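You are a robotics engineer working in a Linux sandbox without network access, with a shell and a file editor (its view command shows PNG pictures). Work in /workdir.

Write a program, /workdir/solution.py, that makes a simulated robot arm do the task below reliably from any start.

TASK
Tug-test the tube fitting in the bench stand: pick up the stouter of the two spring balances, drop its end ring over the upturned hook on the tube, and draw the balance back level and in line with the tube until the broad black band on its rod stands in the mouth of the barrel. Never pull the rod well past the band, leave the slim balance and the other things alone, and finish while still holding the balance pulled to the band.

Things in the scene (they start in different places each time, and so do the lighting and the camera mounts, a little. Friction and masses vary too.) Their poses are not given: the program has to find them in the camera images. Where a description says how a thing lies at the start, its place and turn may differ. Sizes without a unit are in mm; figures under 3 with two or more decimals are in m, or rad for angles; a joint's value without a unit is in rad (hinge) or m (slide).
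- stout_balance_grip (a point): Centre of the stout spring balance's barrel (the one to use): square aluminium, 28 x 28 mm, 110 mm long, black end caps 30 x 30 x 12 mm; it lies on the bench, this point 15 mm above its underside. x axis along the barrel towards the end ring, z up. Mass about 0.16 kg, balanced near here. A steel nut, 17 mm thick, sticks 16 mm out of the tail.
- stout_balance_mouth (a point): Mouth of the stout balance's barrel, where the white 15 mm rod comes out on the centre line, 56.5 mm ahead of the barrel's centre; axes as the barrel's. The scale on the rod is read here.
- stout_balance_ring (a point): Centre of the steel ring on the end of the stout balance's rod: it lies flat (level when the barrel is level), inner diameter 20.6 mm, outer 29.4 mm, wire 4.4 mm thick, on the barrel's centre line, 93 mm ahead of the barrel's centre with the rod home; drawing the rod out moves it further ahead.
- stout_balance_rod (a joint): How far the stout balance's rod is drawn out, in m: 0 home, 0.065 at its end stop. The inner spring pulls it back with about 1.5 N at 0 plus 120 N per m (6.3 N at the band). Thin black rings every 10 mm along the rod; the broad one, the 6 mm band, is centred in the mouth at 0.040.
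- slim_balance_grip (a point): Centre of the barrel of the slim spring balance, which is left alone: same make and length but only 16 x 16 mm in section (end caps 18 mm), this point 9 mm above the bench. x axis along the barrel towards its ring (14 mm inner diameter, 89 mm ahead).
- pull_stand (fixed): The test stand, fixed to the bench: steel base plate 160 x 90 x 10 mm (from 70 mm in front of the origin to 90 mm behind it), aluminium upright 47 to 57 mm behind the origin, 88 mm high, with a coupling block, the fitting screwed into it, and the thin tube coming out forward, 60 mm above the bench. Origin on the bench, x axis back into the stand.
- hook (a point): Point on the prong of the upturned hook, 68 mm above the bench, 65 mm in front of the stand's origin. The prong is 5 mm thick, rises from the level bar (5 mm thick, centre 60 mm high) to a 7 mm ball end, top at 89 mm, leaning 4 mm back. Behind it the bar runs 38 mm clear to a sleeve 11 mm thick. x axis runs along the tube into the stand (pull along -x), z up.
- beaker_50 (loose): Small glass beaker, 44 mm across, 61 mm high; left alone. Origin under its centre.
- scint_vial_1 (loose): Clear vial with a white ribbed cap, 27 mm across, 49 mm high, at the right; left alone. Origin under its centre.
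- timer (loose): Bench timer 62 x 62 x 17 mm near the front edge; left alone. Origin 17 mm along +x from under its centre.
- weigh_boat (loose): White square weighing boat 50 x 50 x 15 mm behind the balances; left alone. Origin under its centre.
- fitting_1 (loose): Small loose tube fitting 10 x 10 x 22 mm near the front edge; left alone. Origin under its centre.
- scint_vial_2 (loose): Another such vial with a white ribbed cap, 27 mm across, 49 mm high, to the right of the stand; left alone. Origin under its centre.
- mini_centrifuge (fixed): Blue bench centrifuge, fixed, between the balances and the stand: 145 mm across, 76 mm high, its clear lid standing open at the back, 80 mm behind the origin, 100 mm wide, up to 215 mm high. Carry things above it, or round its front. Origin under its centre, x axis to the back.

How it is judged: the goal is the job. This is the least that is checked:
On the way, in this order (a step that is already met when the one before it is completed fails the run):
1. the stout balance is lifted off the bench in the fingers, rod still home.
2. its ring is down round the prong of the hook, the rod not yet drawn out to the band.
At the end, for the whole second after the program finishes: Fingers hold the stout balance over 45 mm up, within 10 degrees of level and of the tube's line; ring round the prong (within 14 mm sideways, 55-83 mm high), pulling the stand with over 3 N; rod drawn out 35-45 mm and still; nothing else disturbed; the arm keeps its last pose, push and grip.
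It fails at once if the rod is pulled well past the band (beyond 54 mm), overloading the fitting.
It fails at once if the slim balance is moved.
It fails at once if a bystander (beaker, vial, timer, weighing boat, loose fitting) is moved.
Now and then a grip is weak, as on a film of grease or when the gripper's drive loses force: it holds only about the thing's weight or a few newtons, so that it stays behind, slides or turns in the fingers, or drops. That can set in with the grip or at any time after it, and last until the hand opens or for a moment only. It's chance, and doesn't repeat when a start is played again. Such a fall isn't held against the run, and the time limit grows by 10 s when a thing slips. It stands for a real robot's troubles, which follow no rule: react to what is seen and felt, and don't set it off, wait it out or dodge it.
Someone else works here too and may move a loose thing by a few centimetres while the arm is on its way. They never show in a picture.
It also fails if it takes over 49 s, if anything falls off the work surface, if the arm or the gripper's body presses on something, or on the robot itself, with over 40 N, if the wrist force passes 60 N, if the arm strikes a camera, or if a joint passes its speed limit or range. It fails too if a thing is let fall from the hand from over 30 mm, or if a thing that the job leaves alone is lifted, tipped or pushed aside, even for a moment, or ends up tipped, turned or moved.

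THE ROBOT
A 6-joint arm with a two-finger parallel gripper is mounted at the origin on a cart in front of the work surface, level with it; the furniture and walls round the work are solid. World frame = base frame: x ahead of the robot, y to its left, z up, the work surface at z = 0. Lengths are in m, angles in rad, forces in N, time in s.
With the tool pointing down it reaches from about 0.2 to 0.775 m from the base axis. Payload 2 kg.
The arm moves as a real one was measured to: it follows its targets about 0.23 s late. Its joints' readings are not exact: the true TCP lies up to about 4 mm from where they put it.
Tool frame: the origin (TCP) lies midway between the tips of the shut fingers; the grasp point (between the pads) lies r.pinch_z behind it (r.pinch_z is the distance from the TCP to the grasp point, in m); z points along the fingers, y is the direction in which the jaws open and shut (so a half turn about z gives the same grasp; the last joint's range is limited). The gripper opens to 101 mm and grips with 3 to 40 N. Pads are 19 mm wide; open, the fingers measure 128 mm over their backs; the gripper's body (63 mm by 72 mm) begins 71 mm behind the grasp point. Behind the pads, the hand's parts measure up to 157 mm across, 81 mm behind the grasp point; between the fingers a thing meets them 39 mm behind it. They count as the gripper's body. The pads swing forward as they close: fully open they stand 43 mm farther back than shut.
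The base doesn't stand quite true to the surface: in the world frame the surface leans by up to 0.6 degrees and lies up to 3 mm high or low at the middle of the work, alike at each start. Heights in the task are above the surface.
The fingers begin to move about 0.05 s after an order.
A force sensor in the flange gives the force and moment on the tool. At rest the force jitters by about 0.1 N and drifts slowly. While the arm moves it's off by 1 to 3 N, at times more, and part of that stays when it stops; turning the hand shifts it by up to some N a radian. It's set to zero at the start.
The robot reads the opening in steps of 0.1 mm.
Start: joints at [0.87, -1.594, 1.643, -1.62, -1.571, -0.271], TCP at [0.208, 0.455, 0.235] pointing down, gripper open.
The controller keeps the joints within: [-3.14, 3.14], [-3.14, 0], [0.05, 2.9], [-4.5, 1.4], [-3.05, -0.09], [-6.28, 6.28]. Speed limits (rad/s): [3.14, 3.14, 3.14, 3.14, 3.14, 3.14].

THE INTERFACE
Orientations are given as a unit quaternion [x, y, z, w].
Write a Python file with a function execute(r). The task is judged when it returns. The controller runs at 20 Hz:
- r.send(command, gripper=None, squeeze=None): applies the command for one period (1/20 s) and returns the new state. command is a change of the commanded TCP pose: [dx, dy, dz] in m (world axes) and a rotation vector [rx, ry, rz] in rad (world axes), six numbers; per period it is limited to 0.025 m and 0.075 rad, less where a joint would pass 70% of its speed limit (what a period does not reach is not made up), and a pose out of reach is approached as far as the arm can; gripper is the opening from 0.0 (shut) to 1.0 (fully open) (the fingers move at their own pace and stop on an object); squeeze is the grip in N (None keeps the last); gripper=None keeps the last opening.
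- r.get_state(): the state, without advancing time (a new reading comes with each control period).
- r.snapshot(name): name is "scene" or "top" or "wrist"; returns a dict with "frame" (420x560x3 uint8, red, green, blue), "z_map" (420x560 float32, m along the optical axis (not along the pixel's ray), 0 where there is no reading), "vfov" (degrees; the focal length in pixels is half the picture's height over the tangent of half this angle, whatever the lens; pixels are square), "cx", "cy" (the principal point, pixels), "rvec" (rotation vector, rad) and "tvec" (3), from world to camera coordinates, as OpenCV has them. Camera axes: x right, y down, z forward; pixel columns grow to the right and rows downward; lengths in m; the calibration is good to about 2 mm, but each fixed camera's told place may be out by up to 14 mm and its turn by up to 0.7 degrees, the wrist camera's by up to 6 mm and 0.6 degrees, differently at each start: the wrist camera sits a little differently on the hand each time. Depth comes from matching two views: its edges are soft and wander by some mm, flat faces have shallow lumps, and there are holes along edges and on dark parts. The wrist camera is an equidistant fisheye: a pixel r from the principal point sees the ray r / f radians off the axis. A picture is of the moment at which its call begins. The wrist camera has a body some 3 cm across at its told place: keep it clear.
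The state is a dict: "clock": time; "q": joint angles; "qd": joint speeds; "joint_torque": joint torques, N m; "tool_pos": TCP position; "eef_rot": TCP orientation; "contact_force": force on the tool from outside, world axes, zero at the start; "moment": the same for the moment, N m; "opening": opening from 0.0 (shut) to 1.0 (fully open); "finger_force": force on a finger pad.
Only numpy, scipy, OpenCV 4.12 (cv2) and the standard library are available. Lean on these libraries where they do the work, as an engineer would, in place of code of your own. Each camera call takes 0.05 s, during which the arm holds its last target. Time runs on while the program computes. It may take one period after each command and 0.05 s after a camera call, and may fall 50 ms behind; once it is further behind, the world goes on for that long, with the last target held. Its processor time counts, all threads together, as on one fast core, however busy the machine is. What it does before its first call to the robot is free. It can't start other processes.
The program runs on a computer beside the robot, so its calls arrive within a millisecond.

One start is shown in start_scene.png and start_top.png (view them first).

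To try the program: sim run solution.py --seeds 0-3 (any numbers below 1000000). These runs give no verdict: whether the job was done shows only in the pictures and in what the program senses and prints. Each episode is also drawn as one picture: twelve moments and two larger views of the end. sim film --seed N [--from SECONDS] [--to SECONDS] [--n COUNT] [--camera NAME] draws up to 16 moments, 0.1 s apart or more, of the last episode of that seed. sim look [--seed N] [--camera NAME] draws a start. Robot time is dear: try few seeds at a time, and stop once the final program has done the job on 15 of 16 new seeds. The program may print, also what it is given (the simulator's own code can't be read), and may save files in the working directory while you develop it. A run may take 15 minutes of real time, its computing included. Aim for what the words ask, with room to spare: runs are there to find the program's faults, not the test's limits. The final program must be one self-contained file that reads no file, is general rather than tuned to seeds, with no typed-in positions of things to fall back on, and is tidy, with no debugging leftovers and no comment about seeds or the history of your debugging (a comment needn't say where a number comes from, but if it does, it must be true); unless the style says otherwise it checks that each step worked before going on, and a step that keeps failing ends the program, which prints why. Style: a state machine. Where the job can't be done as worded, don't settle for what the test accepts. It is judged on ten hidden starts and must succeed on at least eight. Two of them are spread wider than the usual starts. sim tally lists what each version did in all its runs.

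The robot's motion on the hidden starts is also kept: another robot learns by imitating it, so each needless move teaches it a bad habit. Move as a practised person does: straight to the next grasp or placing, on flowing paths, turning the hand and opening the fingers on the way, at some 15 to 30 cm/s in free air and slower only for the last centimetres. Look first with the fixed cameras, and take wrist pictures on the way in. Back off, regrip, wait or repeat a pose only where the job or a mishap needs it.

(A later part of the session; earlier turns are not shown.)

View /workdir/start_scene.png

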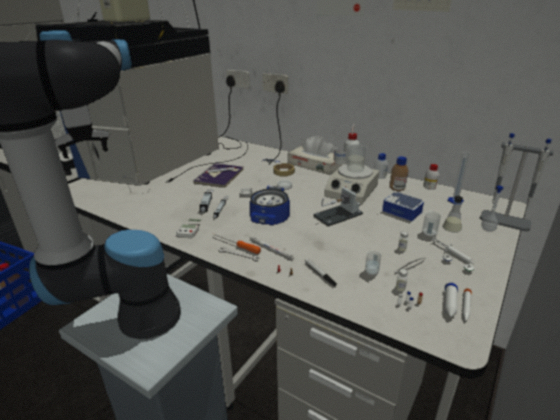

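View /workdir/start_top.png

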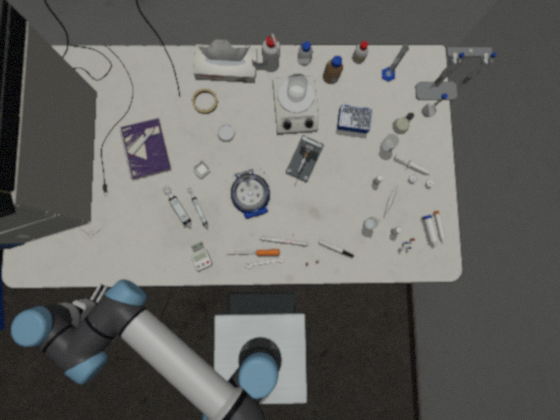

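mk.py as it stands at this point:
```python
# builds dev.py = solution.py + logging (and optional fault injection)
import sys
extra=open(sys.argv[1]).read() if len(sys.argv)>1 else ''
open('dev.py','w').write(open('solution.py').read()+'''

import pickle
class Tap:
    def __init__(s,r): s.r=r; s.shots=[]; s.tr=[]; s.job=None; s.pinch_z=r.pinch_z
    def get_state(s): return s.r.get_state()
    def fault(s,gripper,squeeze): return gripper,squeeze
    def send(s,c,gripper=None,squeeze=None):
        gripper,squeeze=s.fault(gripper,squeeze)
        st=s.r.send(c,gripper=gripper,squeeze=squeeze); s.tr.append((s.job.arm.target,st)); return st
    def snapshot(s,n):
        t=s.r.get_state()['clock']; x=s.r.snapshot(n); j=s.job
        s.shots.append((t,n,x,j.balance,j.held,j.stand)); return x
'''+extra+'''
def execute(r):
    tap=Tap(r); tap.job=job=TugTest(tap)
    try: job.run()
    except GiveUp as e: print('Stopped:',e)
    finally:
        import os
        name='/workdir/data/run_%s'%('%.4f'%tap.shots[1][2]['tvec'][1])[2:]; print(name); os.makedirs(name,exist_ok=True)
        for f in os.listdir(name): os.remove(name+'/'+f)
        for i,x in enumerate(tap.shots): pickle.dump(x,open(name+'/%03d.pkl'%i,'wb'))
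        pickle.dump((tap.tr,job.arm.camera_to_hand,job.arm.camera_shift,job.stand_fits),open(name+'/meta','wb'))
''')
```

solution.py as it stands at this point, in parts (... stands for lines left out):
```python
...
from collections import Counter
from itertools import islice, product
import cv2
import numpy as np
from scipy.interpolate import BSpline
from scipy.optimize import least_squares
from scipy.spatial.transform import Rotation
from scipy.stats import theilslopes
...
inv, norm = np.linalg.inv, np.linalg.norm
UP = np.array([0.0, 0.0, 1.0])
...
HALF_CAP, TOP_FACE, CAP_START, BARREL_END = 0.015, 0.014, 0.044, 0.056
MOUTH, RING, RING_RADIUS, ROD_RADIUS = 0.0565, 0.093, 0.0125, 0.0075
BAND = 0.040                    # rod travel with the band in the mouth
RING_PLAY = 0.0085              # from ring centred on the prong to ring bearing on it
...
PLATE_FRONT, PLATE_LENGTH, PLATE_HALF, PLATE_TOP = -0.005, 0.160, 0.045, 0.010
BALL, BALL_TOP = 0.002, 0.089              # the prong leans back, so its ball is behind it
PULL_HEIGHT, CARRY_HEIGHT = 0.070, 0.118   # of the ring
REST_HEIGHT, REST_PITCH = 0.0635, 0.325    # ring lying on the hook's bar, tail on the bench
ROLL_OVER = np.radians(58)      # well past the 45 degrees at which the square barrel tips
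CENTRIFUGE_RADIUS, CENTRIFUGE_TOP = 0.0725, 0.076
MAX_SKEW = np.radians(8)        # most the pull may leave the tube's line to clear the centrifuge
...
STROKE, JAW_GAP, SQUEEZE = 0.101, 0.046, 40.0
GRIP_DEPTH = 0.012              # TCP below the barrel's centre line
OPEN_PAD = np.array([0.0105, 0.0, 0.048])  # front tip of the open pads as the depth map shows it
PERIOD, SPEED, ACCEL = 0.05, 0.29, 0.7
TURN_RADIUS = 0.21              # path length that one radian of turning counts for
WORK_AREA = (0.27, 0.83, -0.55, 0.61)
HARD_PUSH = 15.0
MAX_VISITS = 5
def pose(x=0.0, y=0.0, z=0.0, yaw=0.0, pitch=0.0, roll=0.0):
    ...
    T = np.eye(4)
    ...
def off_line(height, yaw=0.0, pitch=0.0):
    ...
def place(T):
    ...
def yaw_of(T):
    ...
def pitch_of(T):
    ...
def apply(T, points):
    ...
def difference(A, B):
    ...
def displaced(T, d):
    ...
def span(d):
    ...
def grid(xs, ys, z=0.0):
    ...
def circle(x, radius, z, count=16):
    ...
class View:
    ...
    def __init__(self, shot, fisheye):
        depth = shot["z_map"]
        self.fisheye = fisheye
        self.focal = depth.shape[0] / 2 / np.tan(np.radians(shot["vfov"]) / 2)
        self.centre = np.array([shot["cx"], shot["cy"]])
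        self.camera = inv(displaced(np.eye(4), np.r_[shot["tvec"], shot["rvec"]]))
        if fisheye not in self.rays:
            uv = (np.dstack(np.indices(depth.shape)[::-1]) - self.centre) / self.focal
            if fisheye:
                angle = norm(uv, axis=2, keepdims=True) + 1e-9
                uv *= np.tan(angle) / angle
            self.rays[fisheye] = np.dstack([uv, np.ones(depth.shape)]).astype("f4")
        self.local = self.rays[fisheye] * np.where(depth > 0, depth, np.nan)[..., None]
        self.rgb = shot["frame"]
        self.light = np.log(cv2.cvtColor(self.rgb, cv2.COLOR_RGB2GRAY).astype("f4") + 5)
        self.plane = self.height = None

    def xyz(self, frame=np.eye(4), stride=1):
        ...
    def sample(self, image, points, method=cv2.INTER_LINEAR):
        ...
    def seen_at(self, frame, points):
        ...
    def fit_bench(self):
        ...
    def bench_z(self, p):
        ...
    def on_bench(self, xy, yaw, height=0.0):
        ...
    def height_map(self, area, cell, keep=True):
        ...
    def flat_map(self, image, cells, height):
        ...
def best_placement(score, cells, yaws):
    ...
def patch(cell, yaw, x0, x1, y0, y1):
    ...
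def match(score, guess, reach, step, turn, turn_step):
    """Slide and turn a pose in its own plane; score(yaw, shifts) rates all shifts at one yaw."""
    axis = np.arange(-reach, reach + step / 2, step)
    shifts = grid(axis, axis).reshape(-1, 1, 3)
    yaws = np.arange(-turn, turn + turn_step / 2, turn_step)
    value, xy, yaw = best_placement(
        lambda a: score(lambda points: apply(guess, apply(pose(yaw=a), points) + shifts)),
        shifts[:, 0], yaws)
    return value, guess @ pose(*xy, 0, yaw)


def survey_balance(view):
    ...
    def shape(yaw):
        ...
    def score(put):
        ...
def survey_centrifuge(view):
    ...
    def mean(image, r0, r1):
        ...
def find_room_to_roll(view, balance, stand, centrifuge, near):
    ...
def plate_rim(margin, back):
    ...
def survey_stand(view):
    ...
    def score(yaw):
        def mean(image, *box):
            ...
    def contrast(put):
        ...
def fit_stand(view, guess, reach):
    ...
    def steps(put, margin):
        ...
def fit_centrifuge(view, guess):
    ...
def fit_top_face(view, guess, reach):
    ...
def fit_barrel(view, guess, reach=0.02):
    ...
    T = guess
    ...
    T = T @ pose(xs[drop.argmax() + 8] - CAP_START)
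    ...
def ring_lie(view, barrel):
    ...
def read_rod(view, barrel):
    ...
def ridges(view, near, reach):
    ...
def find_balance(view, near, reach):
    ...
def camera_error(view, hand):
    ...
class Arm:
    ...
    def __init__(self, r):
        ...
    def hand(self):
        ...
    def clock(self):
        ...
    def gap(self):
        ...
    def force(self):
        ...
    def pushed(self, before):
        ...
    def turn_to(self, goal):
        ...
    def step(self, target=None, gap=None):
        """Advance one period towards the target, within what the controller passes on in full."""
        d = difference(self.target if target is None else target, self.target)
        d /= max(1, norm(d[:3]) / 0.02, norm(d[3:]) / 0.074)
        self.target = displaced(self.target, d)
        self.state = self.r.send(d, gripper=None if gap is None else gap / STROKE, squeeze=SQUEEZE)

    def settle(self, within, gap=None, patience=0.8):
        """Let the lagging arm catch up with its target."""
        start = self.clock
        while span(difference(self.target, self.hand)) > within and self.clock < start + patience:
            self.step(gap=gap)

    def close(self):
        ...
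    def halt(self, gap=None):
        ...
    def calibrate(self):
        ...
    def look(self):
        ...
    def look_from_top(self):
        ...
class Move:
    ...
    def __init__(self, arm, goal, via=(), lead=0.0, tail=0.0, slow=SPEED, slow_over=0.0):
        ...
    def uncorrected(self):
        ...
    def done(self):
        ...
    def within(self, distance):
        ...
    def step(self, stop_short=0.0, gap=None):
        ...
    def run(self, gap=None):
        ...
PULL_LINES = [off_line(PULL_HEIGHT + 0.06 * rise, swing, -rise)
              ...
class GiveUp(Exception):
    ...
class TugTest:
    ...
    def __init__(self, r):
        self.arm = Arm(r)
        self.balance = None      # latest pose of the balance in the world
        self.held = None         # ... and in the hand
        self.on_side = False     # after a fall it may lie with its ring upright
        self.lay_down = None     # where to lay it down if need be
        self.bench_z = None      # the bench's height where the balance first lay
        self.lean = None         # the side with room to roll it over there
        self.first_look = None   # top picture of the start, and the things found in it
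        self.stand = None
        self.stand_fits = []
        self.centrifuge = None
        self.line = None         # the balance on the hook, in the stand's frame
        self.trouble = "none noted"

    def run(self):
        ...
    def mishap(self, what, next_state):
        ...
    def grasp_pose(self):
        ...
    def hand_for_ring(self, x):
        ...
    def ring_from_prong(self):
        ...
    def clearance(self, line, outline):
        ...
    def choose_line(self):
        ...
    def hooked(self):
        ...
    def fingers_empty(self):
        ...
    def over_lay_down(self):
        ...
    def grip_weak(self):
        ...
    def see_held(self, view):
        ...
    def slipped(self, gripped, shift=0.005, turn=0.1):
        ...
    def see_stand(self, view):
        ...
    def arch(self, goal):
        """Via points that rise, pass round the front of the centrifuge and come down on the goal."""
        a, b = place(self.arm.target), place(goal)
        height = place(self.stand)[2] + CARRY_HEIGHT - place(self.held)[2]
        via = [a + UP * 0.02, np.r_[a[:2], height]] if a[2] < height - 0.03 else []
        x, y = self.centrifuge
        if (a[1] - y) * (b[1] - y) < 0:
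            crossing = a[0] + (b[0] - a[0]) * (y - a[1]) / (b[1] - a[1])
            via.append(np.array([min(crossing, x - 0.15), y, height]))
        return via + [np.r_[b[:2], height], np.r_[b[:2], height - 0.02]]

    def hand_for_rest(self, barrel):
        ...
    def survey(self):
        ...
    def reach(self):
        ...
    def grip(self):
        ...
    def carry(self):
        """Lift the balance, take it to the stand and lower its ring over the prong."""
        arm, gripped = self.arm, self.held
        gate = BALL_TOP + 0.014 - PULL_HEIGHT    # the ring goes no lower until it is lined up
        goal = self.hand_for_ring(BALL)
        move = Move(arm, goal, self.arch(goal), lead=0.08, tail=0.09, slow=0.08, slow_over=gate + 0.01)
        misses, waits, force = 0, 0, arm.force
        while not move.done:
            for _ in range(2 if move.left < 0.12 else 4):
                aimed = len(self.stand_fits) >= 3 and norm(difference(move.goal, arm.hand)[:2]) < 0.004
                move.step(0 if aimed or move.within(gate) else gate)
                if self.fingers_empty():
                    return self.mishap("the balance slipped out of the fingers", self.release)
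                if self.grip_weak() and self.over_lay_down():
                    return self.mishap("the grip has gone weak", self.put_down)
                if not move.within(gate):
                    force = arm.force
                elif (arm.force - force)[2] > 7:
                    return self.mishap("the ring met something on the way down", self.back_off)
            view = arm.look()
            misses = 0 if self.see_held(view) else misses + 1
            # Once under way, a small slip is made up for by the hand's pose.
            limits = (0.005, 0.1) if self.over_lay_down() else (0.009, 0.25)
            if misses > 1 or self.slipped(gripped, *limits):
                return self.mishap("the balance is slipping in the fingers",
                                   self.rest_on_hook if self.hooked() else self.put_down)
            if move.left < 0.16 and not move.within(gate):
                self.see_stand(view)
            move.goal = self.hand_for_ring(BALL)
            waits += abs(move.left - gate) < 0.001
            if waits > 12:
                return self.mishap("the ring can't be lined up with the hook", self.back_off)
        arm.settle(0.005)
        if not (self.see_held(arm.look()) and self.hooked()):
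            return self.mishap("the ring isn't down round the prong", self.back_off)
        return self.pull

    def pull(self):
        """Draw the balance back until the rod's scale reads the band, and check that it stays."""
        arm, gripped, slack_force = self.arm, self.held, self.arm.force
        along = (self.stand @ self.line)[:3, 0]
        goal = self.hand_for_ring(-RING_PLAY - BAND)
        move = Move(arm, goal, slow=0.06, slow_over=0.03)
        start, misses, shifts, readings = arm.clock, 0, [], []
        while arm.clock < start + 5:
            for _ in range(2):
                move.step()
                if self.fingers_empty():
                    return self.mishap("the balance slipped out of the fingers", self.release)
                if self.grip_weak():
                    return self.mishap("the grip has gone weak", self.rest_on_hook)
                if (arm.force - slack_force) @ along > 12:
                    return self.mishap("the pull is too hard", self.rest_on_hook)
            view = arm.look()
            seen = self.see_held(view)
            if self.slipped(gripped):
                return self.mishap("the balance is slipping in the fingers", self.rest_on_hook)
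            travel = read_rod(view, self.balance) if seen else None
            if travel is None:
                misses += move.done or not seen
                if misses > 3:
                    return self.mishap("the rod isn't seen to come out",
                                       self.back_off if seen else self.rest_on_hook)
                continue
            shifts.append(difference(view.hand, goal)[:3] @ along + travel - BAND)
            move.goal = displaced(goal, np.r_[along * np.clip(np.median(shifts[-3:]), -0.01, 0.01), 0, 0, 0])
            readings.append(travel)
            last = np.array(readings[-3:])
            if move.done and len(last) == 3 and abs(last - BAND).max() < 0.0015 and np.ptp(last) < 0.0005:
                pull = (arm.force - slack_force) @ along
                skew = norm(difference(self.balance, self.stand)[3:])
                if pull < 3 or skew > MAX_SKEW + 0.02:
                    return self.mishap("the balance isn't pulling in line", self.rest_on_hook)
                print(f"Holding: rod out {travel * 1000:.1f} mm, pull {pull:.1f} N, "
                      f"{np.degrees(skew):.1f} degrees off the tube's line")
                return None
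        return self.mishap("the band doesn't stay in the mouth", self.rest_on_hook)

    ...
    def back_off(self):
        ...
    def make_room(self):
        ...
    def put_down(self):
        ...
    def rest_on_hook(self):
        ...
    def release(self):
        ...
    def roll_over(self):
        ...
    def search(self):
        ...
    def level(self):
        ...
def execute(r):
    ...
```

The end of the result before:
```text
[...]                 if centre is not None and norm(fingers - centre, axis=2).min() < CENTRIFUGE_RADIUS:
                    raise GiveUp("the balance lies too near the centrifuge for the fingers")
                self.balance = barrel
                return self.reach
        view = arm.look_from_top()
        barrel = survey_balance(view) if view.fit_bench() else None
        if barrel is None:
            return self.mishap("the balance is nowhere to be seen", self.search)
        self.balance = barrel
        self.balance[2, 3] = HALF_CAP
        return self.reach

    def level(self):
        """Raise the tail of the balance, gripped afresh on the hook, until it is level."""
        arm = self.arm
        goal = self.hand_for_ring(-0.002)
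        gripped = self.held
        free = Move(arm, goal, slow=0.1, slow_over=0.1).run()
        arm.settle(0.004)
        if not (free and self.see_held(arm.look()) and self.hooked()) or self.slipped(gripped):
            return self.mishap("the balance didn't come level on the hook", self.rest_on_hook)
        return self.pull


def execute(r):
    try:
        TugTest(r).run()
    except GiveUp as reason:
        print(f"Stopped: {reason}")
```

```bash
cd /workdir; python3 - <<'E'
s=open('solution.py').read()
def rep(a,b):
    global s
    assert s.count(a)==1,a
    s=s.replace(a,b)
rep("""        height = place(self.stand)[2] + CARRY_HEIGHT - place(self.held)[2]
        via = [a + UP * 0.02, np.r_[a[:2], height]] if a[2] < height - 0.03 else []
""","""        height = max(place(self.stand)[2] + CARRY_HEIGHT - GRIP_DEPTH, b[2] + CARRY_HEIGHT - PULL_HEIGHT)
        rise = height - a[2]
        via = [a + UP * rise / 5, a + UP * rise] if rise > 0.008 else []
""")
rep("""                aimed = len(self.stand_fits) >= 3 and norm(difference(move.goal, arm.hand)[:2]) < 0.004
""","""                off = difference(move.goal @ pose(RING), arm.hand @ pose(RING))
                aimed = len(self.stand_fits) >= 3 and norm(off[:2]) < 0.004
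""")
rep("""                if (arm.force - slack_force) @ along > 12:
""","""                pull = (arm.force - slack_force) @ along
                if pull > 12:
""")
rep("""                pull = (arm.force - slack_force) @ along
                skew =""","""                skew =""")
rep("self.back_off if seen else self.rest_on_hook)","self.back_off if seen and pull < 3 else self.rest_on_hook)")
rep("""        self.bench_z = None      # the bench's height where the balance first lay
        self.lean = None         # the side with room to roll it over there
""","""        self.lean = None         # the side with room to roll it over there
        self.bench_z = None      # the bench's height where the balance first lay
""")
rep("""            move.goal = displaced(goal, np.r_[along * np.clip(np.median(shifts[-3:]), -0.01, 0.01), 0, 0, 0])
""","""            move.goal = pose(*along * np.clip(np.median(shifts[-3:]), -0.01, 0.01)) @ goal
""")
rep('''    """Slide and turn a pose in its own plane; score(yaw, shifts) rates all shifts at one yaw."""''',
'''    """Best (value, pose) from sliding and turning the guess in its own plane.

    score(put) rates a batch of poses; put(points) gives model points in the world, a row per pose.
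    """''')
rep("def settle(self, within, gap=None, patience=0.8):","def settle(self, within, patience=0.8):")
rep("self.clock < start + patience:\n            self.step(gap=gap)","self.clock < start + patience:\n            self.step()")
rep("""        self.rgb = shot["frame"]""","""        self.rgb = shot["frame"]""")
rep("self.plane = self.height = None","self.plane = self.height = self.hand = None")
open('solution.py','w').write(s)
E
cat > f_line.py <<'E'
PULL_LINES[:]=[off_line(PULL_HEIGHT+.06*np.radians(5),np.radians(6),-np.radians(5))]
E
python3 mk.py f_line.py; sim run dev.py --seeds 4; sed -n '1,/^class Arm/p' solution.py | head -130
```

```text
seed 4: ran (10.95 s, 0.2 s of it while the program computed)
  peaks (forces smoothed over 0.04 s; joint_speed as a share of its limit): {'wrist_N': 13.62, 'joint_speed': 0.18}
  printed:
     0.00 s  survey
     0.00 s  reach
     3.25 s  grip
     3.65 s  carry
     7.80 s  pull
    Holding: rod out 39.7 mm, pull 5.8 N, 8.0 degrees off the tube's line
    /workdir/data/run_5350
seed 4 drawn, picture: /workdir/pics/film_54_4.png
1 run
"""Tug test: hang the stout spring balance on the stand's hook and draw it to the band.

Poses are 4x4 matrices, lengths in m. The balance's frame is its barrel's (x towards the ring,
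z up). The hand frame is the tool frame turned half round its x axis, so z is up as well; the
balance is always gripped with its ring on the +x side, under the wrist camera. The stand's frame
lies on the bench under the hook's prong, x along the tube into the stand.
"""
from collections import Counter
from itertools import islice, product

import cv2
import numpy as np
from scipy.interpolate import BSpline
from scipy.optimize import least_squares
from scipy.spatial.transform import Rotation
from scipy.stats import theilslopes

cv2.setNumThreads(1)
inv, norm = np.linalg.inv, np.linalg.norm
UP = np.array([0.0, 0.0, 1.0])

# The balance, from the centre of its barrel.
HALF_CAP, TOP_FACE, CAP_START, BARREL_END = 0.015, 0.014, 0.044, 0.056
MOUTH, RING, RING_RADIUS, ROD_RADIUS = 0.0565, 0.093, 0.0125, 0.0075
BAND = 0.040                    # rod travel with the band in the mouth
RING_PLAY = 0.0085              # from ring centred on the prong to ring bearing on it

# The stand.
PLATE_FRONT, PLATE_LENGTH, PLATE_HALF, PLATE_TOP = -0.005, 0.160, 0.045, 0.010
BALL, BALL_TOP = 0.002, 0.089              # the prong leans back, so its ball is behind it
PULL_HEIGHT, CARRY_HEIGHT = 0.070, 0.118   # of the ring
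REST_HEIGHT, REST_PITCH = 0.0635, 0.325    # ring lying on the hook's bar, tail on the bench

ROLL_OVER = np.radians(58)      # well past the 45 degrees at which the square barrel tips
CENTRIFUGE_RADIUS, CENTRIFUGE_TOP = 0.0725, 0.076
MAX_SKEW = np.radians(8)        # most the pull may leave the tube's line to clear the centrifuge

# The hand.
STROKE, JAW_GAP, SQUEEZE = 0.101, 0.046, 40.0
GRIP_DEPTH = 0.012              # TCP below the barrel's centre line
OPEN_PAD = np.array([0.0105, 0.0, 0.048])  # front tip of the open pads as the depth map shows it

PERIOD, SPEED, ACCEL = 0.05, 0.29, 0.7
TURN_RADIUS = 0.21              # path length that one radian of turning counts for
WORK_AREA = (0.27, 0.83, -0.55, 0.61)
HARD_PUSH = 15.0
MAX_VISITS = 5


# ---------------------------------------------------------------- geometry

def pose(x=0.0, y=0.0, z=0.0, yaw=0.0, pitch=0.0, roll=0.0):
    """Pose whose x axis has the given heading and rises by pitch."""
    T = np.eye(4)
    T[:3, :3] = Rotation.from_euler("ZYX", [yaw, -pitch, roll]).as_matrix()
    T[:3, 3] = x, y, z
    return T


def off_line(height, yaw=0.0, pitch=0.0):
    """The balance in the stand's frame: ring centred on the prong, barrel swung round it."""
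    return pose(0, 0, height, yaw, pitch) @ pose(-RING)


def place(T):
    return T[:3, 3]


def yaw_of(T):
    return np.arctan2(T[1, 0], T[0, 0])


def pitch_of(T):
    return np.arcsin(np.clip(T[2, 0], -1, 1))


def apply(T, points):
    return points @ T[:3, :3].T + T[:3, 3]


def difference(A, B):
    """Shift and rotation vector, world axes, that take pose B to pose A."""
    return np.r_[place(A) - place(B), Rotation.from_matrix(A[:3, :3] @ B[:3, :3].T).as_rotvec()]


def displaced(T, d):
    out = T.copy()
    out[:3, 3] += d[:3]
    out[:3, :3] = Rotation.from_rotvec(d[3:]).as_matrix() @ T[:3, :3]
    return out


def span(d):
    return np.hypot(norm(d[:3]), TURN_RADIUS * norm(d[3:]))


def grid(xs, ys, z=0.0):
    return np.stack(np.broadcast_arrays(np.reshape(xs, (-1, 1)), np.reshape(ys, (1, -1)), z), -1)


def circle(x, radius, z, count=16):
    a = np.arange(count) * 2 * np.pi / count
    return np.c_[x + radius * np.cos(a), radius * np.sin(a), np.full(count, z)]


# ---------------------------------------------------------------- pictures

class View:
    """One colour and depth picture, with its points and their heights over the bench."""

    rays = {}

    def __init__(self, shot, fisheye):
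        depth = shot["z_map"]
        self.fisheye = fisheye
        self.focal = depth.shape[0] / 2 / np.tan(np.radians(shot["vfov"]) / 2)
        self.centre = np.array([shot["cx"], shot["cy"]])
        self.camera = inv(displaced(np.eye(4), np.r_[shot["tvec"], shot["rvec"]]))
        if fisheye not in self.rays:
            uv = (np.dstack(np.indices(depth.shape)[::-1]) - self.centre) / self.focal
            if fisheye:
                angle = norm(uv, axis=2, keepdims=True) + 1e-9
                uv *= np.tan(angle) / angle
            self.rays[fisheye] = np.dstack([uv, np.ones(depth.shape)]).astype("f4")
        self.local = self.rays[fisheye] * np.where(depth > 0, depth, np.nan)[..., None]
        self.rgb = shot["frame"]
        self.light = np.log(cv2.cvtColor(self.rgb, cv2.COLOR_RGB2GRAY).astype("f4") + 5)
        self.plane = self.height = self.hand = None

    def xyz(self, frame=np.eye(4), stride=1):
```

```bash
cd /workdir; python3 - <<'E'
s=open('solution.py').read()
l="ROLL_OVER = np.radians(58)      # well past the 45 degrees at which the square barrel tips\n"
s=s.replace(l,"# The centrifuge.\n").replace("\n\n# The stand.\n","\n"+l+"\n# The stand.\n")
open('solution.py','w').write(s)
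E
sed -n 20,40p solution.py; sim run solution.py --seeds 100-107 | grep -v "drawn\|printed\|survey\|0.00 s  reach"
```

```text
UP = np.array([0.0, 0.0, 1.0])

# The balance, from the centre of its barrel.
HALF_CAP, TOP_FACE, CAP_START, BARREL_END = 0.015, 0.014, 0.044, 0.056
MOUTH, RING, RING_RADIUS, ROD_RADIUS = 0.0565, 0.093, 0.0125, 0.0075
BAND = 0.040                    # rod travel with the band in the mouth
RING_PLAY = 0.0085              # from ring centred on the prong to ring bearing on it
ROLL_OVER = np.radians(58)      # well past the 45 degrees at which the square barrel tips

# The stand.
PLATE_FRONT, PLATE_LENGTH, PLATE_HALF, PLATE_TOP = -0.005, 0.160, 0.045, 0.010
BALL, BALL_TOP = 0.002, 0.089              # the prong leans back, so its ball is behind it
PULL_HEIGHT, CARRY_HEIGHT = 0.070, 0.118   # of the ring
REST_HEIGHT, REST_PITCH = 0.0635, 0.325    # ring lying on the hook's bar, tail on the bench

# The centrifuge.
CENTRIFUGE_RADIUS, CENTRIFUGE_TOP = 0.0725, 0.076
MAX_SKEW = np.radians(8)        # most the pull may leave the tube's line to clear the centrifuge

# The hand.
STROKE, JAW_GAP, SQUEEZE = 0.101, 0.046, 40.0
seed 100: ran (11.29 s, 0.19 s of it while the program computed)
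  peaks (forces smoothed over 0.04 s; joint_speed as a share of its limit): {'wrist_N': 16.74, 'joint_speed': 0.27}
     3.24 s  grip
     3.59 s  carry
     7.99 s  pull
    Holding: rod out 39.5 mm, pull 6.9 N, 0.2 degrees off the tube's line
seed 101: ran (12.63 s, 0.18 s of it while the program computed)
  peaks (forces smoothed over 0.04 s; joint_speed as a share of its limit): {'wrist_N': 10.26, 'joint_speed': 0.33}
     3.23 s  grip
     3.58 s  carry
     9.48 s  pull
    Holding: rod out 39.5 mm, pull 6.9 N, 0.1 degrees off the tube's line
seed 102: ran (12.19 s, 0.19 s of it while the program computed)
  peaks (forces smoothed over 0.04 s; joint_speed as a share of its limit): {'wrist_N': 15.63, 'joint_speed': 0.18}; upsets: ['stout_balance was moved 26 mm at 1.2 s']
     2.89 s  grip
     3.34 s  carry
     3.49 s    the grip has gone weak
     3.49 s  put_down
     3.49 s  release
     3.84 s  grip
     4.14 s  carry
     8.89 s  pull
    Holding: rod out 39.5 mm, pull 7.0 N, 0.6 degrees off the tube's line
seed 103: ran (11.89 s, 0.19 s of it while the program computed)
  peaks (forces smoothed over 0.04 s; joint_speed as a share of its limit): {'wrist_N': 21.33, 'joint_speed': 0.34}; upsets: ['stout_balance was moved 18 mm at 1.5 s']
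     3.69 s  grip
     4.09 s  carry
     8.74 s  pull
    Holding: rod out 39.1 mm, pull 6.4 N, 0.0 degrees off the tube's line
seed 104: ran (12.6 s, 0.2 s of it while the program computed)
  peaks (forces smoothed over 0.04 s; joint_speed as a share of its limit): {'wrist_N': 12.19, 'joint_speed': 0.26}
     3.25 s  grip
     3.65 s  carry
     9.25 s  pull
    Holding: rod out 39.3 mm, pull 6.0 N, 0.4 degrees off the tube's line
seed 105: ran (12.4 s, 0.2 s of it while the program computed)
  peaks (forces smoothed over 0.04 s; joint_speed as a share of its limit): {'wrist_N': 8.72, 'joint_speed': 0.29}; upsets: ['stout_balance was moved 29 mm at 2.0 s']
     3.65 s  grip
     4.15 s  carry
     8.95 s  pull
    Holding: rod out 39.3 mm, pull 6.6 N, 0.9 degrees off the tube's line
seed 106: ran (14.39 s, 0.19 s of it while the program computed)
  peaks (forces smoothed over 0.04 s; joint_speed as a share of its limit): {'wrist_N': 10.95, 'joint_speed': 0.43}
     3.94 s  grip
     4.44 s  carry
    11.04 s  pull
    Holding: rod out 39.3 mm, pull 6.4 N, 0.1 degrees off the tube's line
seed 107: ran (11.09 s, 0.19 s of it while the program computed)
  peaks (forces smoothed over 0.04 s; joint_speed as a share of its limit): {'wrist_N': 19.38, 'joint_speed': 0.17}
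     2.79 s  grip
     3.14 s  carry
     7.79 s  pull
    Holding: rod out 39.3 mm, pull 6.8 N, 0.1 degrees off the tube's line
8 run
```

```bash
cd /workdir; sim run solution.py --seeds 108-115 | grep -v "drawn\|printed\|survey\|0.00 s  reach"; ls -t pics | head -20
```

```text
seed 108: ran (12.76 s, 0.21 s of it while the program computed)
  peaks (forces smoothed over 0.04 s; joint_speed as a share of its limit): {'wrist_N': 10.78, 'joint_speed': 0.37}; upsets: ['stout_balance was moved 27 mm at 2.0 s']
     4.31 s  grip
     4.71 s  carry
     9.46 s  pull
    Holding: rod out 39.3 mm, pull 6.5 N, 0.1 degrees off the tube's line
seed 109: ran (11.72 s, 0.22 s of it while the program computed)
  peaks (forces smoothed over 0.04 s; joint_speed as a share of its limit): {'wrist_N': 11.23, 'joint_speed': 0.29}
     3.87 s  grip
     4.32 s  carry
     8.52 s  pull
    Holding: rod out 39.1 mm, pull 6.6 N, 0.6 degrees off the tube's line
seed 110: ran (14.0 s, 0.2 s of it while the program computed)
  peaks (forces smoothed over 0.04 s; joint_speed as a share of its limit): {'wrist_N': 12.14, 'joint_speed': 0.41}
     3.70 s  grip
     4.10 s  carry
    10.70 s  pull
    Holding: rod out 39.3 mm, pull 6.8 N, 0.0 degrees off the tube's line
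seed 111: ran (13.01 s, 0.21 s of it while the program computed)
  peaks (forces smoothed over 0.04 s; joint_speed as a share of its limit): {'wrist_N': 11.64, 'joint_speed': 0.35}
     4.16 s  grip
     4.56 s  carry
     9.71 s  pull
    Holding: rod out 39.3 mm, pull 7.6 N, 0.4 degrees off the tube's line
seed 112: ran (11.01 s, 0.21 s of it while the program computed)
  peaks (forces smoothed over 0.04 s; joint_speed as a share of its limit): {'wrist_N': 14.31, 'joint_speed': 0.17}
     3.26 s  grip
     3.66 s  carry
     7.71 s  pull
    Holding: rod out 39.7 mm, pull 7.0 N, 0.1 degrees off the tube's line
seed 113: ran (12.61 s, 0.21 s of it while the program computed)
  peaks (forces smoothed over 0.04 s; joint_speed as a share of its limit): {'wrist_N': 9.74, 'joint_speed': 0.29}
     3.86 s  grip
     4.21 s  carry
     9.46 s  pull
    Holding: rod out 39.1 mm, pull 6.7 N, 0.4 degrees off the tube's line
seed 114: ran (13.55 s, 0.2 s of it while the program computed)
  peaks (forces smoothed over 0.04 s; joint_speed as a share of its limit): {'wrist_N': 14.74, 'joint_speed': 0.46}
     3.50 s  grip
     4.00 s  carry
    10.20 s  pull
    Holding: rod out 39.3 mm, pull 7.2 N, 0.0 degrees off the tube's line
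seed 115: ran (12.0 s, 0.2 s of it while the program computed)
  peaks (forces smoothed over 0.04 s; joint_speed as a share of its limit): {'wrist_N': 14.0, 'joint_speed': 0.33}
     3.40 s  grip
     3.80 s  carry
     8.70 s  pull
    Holding: rod out 39.3 mm, pull 7.0 N, 0.2 degrees off the tube's line
8 run
film_70_115.png
film_70_114.png
film_70_113.png
film_70_112.png
film_70_111.png
film_70_110.png
film_70_109.png
film_70_108.png
film_62_107.png
film_62_106.png
film_62_105.png
film_62_104.png
film_62_103.png
film_62_102.png
film_62_101.png
film_62_100.png
film_54_4.png
film_53_20.png
film_53_19.png
film_53_18.png
```

```bash
cd /workdir; python3 - <<'E'
import cv2,numpy as np,glob
ims=[];tops=[]
for s in range(100,116):
    im=cv2.imread(glob.glob(f'pics/film_*_{s}.png')[0]);c=cv2.resize(im[675:925,280:390],None,fx=1.9,fy=1.9,interpolation=cv2.INTER_CUBIC);cv2.putText(c,str(s),(0,465),0,.7,(0,0,255),2);ims.append(c)
    tops.append(im[770:990,700:1100])
cv2.imwrite('a.png',np.vstack([np.hstack(ims[:8]),np.hstack(ims[8:])]))
cv2.imwrite('b.png',np.vstack([np.hstack(tops[i:i+4]) for i in range(0,16,4)]))
E
sim tally | tail -8; grep -n -i "seed\|debug\|pickle\|open(" solution.py; wc -l solution.py
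```

View /workdir/a.png

View /workdir/b.png

```text
version 9, dev.py: 4 runs, on seeds 10-12,14; peak wrist force 18 N, highest fall 84 mm, largest shift of a thing to be left alone 0 mm
version 10, dev.py: 2 runs, on seeds 11,14; peak wrist force 19 N, highest fall 84 mm, largest shift of a thing to be left alone 0 mm
version 11, dev.py: 2 runs, on seeds 11,14; peak wrist force 18 N, highest fall 75 mm, largest shift of a thing to be left alone 0 mm
version 12, dev.py: 2 runs, on seeds 11-12; peak wrist force 66 N, highest fall 77 mm, largest shift of a thing to be left alone 0 mm
version 13, dev.py: 4 runs, on seeds 10-11,15-16; peak wrist force 39 N, highest fall 75 mm, largest shift of a thing to be left alone 0 mm
version 14, dev.py: 4 runs, on seeds 17-20; peak wrist force 22 N, highest fall 38 mm, largest shift of a thing to be left alone 0 mm
version 15, dev.py: 1 runs, on seeds 4; peak wrist force 14 N, highest fall 0 mm, largest shift of a thing to be left alone 0 mm
version 16, solution.py as it stands: 16 runs, on seeds 100-115; peak wrist force 21 N, highest fall 0 mm, largest shift of a thing to be left alone 0 mm
1110 solution.py
```

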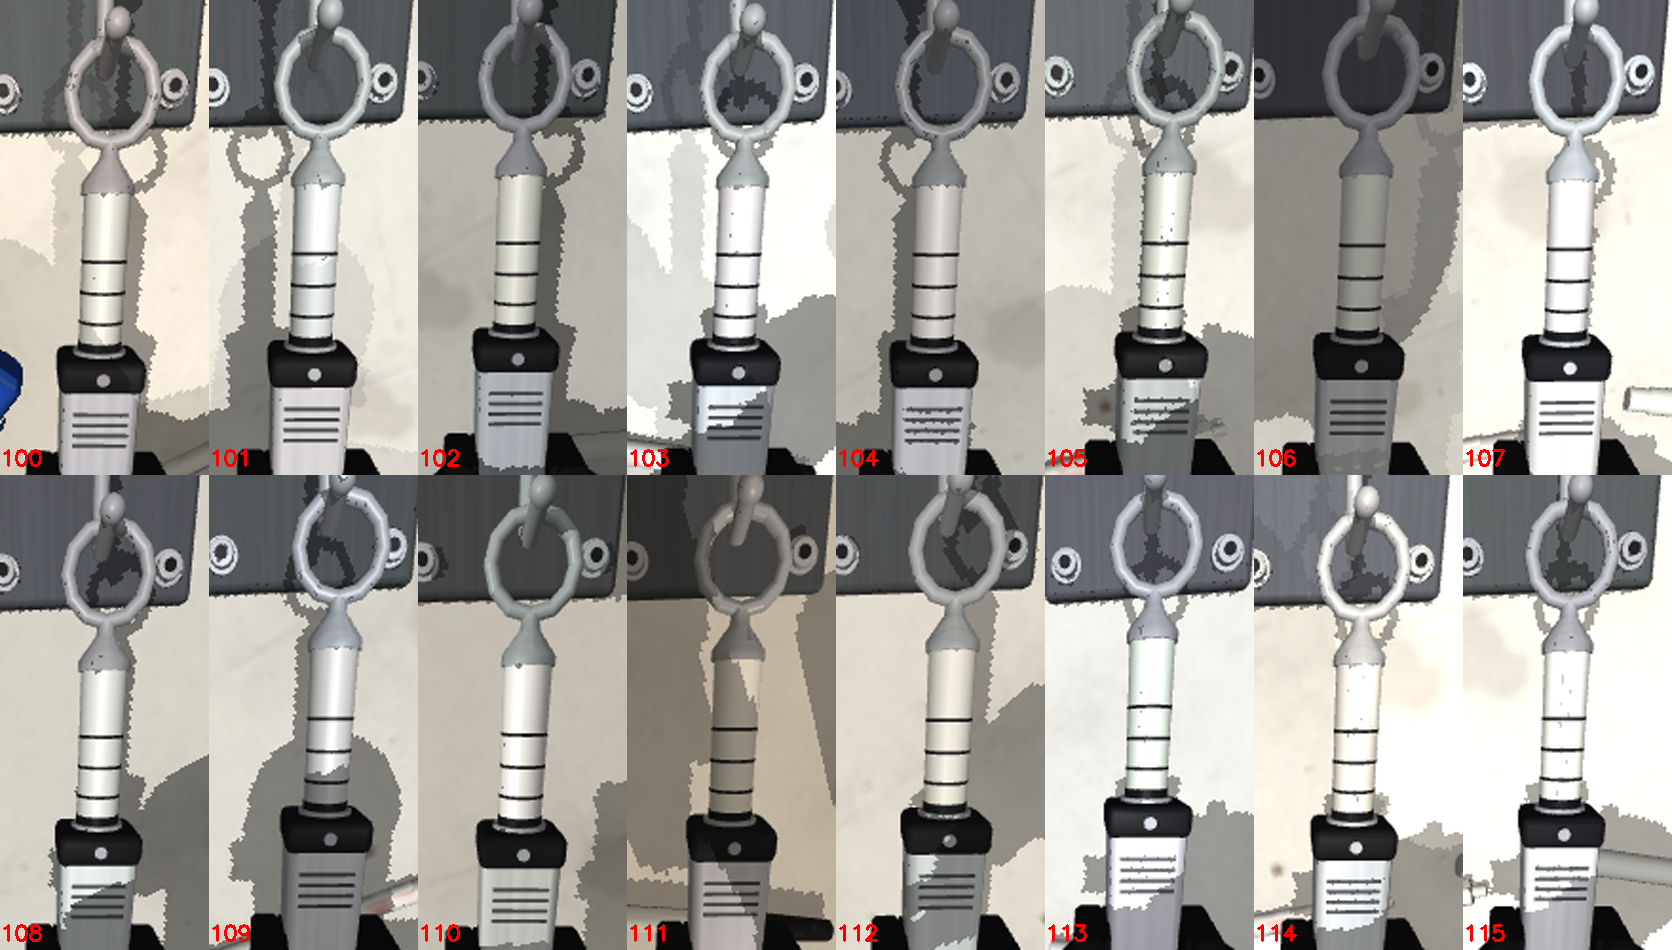

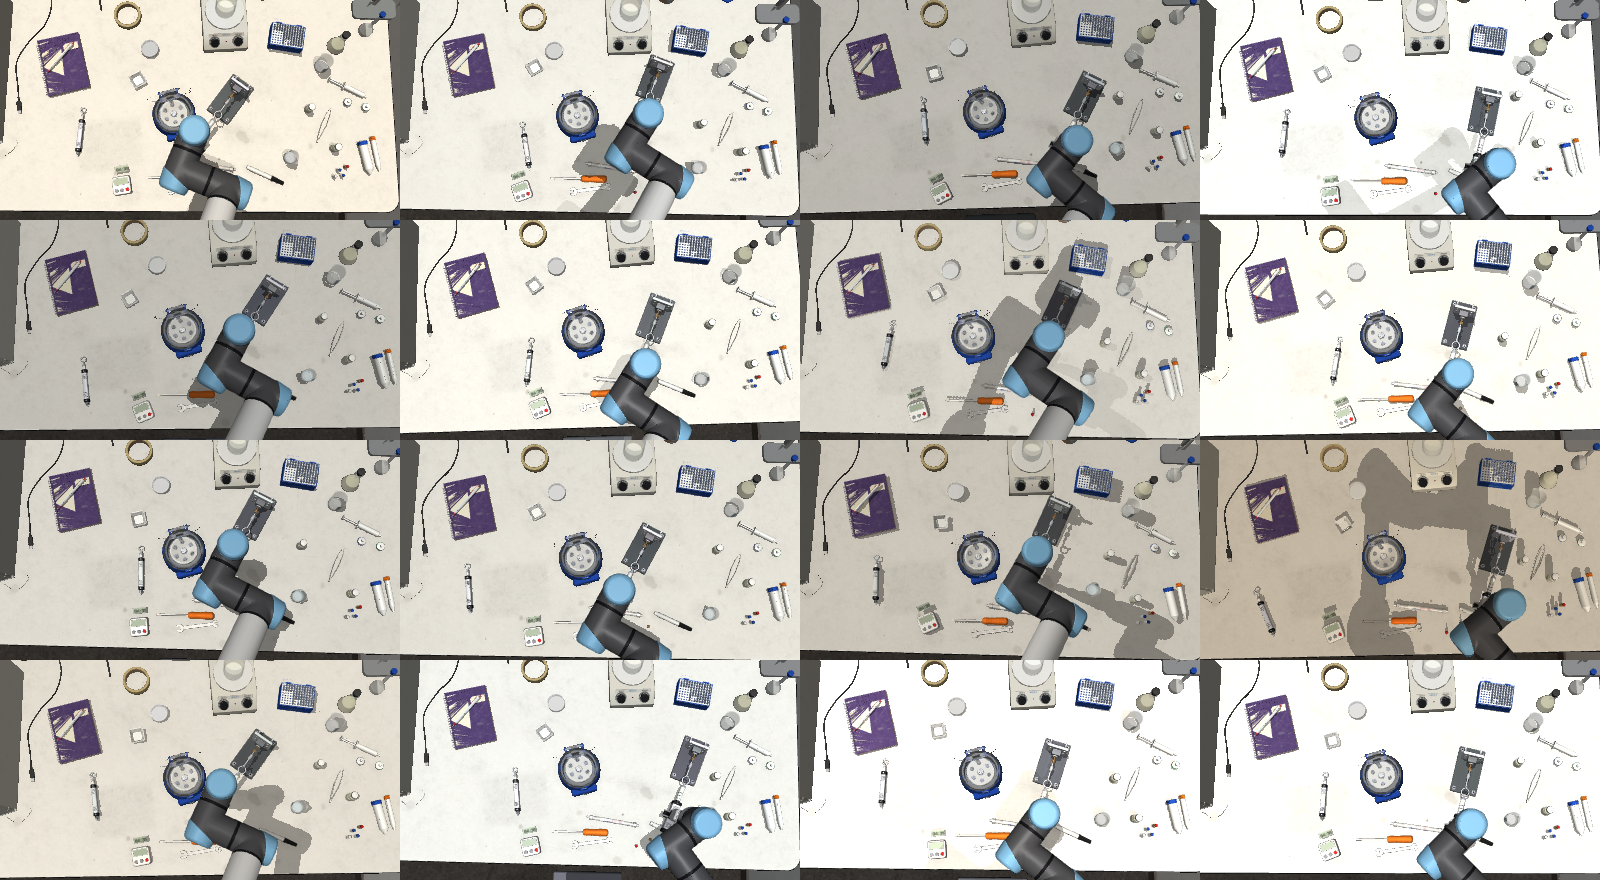

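```bash
cd /workdir; rm -rf data __pycache__ a.png b.png c.png v*.py f_*.py dev.py mk.py ld.py tr.py sp.py perc.py ex1.py probe.py; ls; sim tally | tail -1
```

```text
pics
solution.py
start_scene.png
start_top.png
version 16, solution.py as it stands: 16 runs, on seeds 100-115; peak wrist force 21 N, highest fall 0 mm, largest shift of a thing to be left alone 0 mm
```

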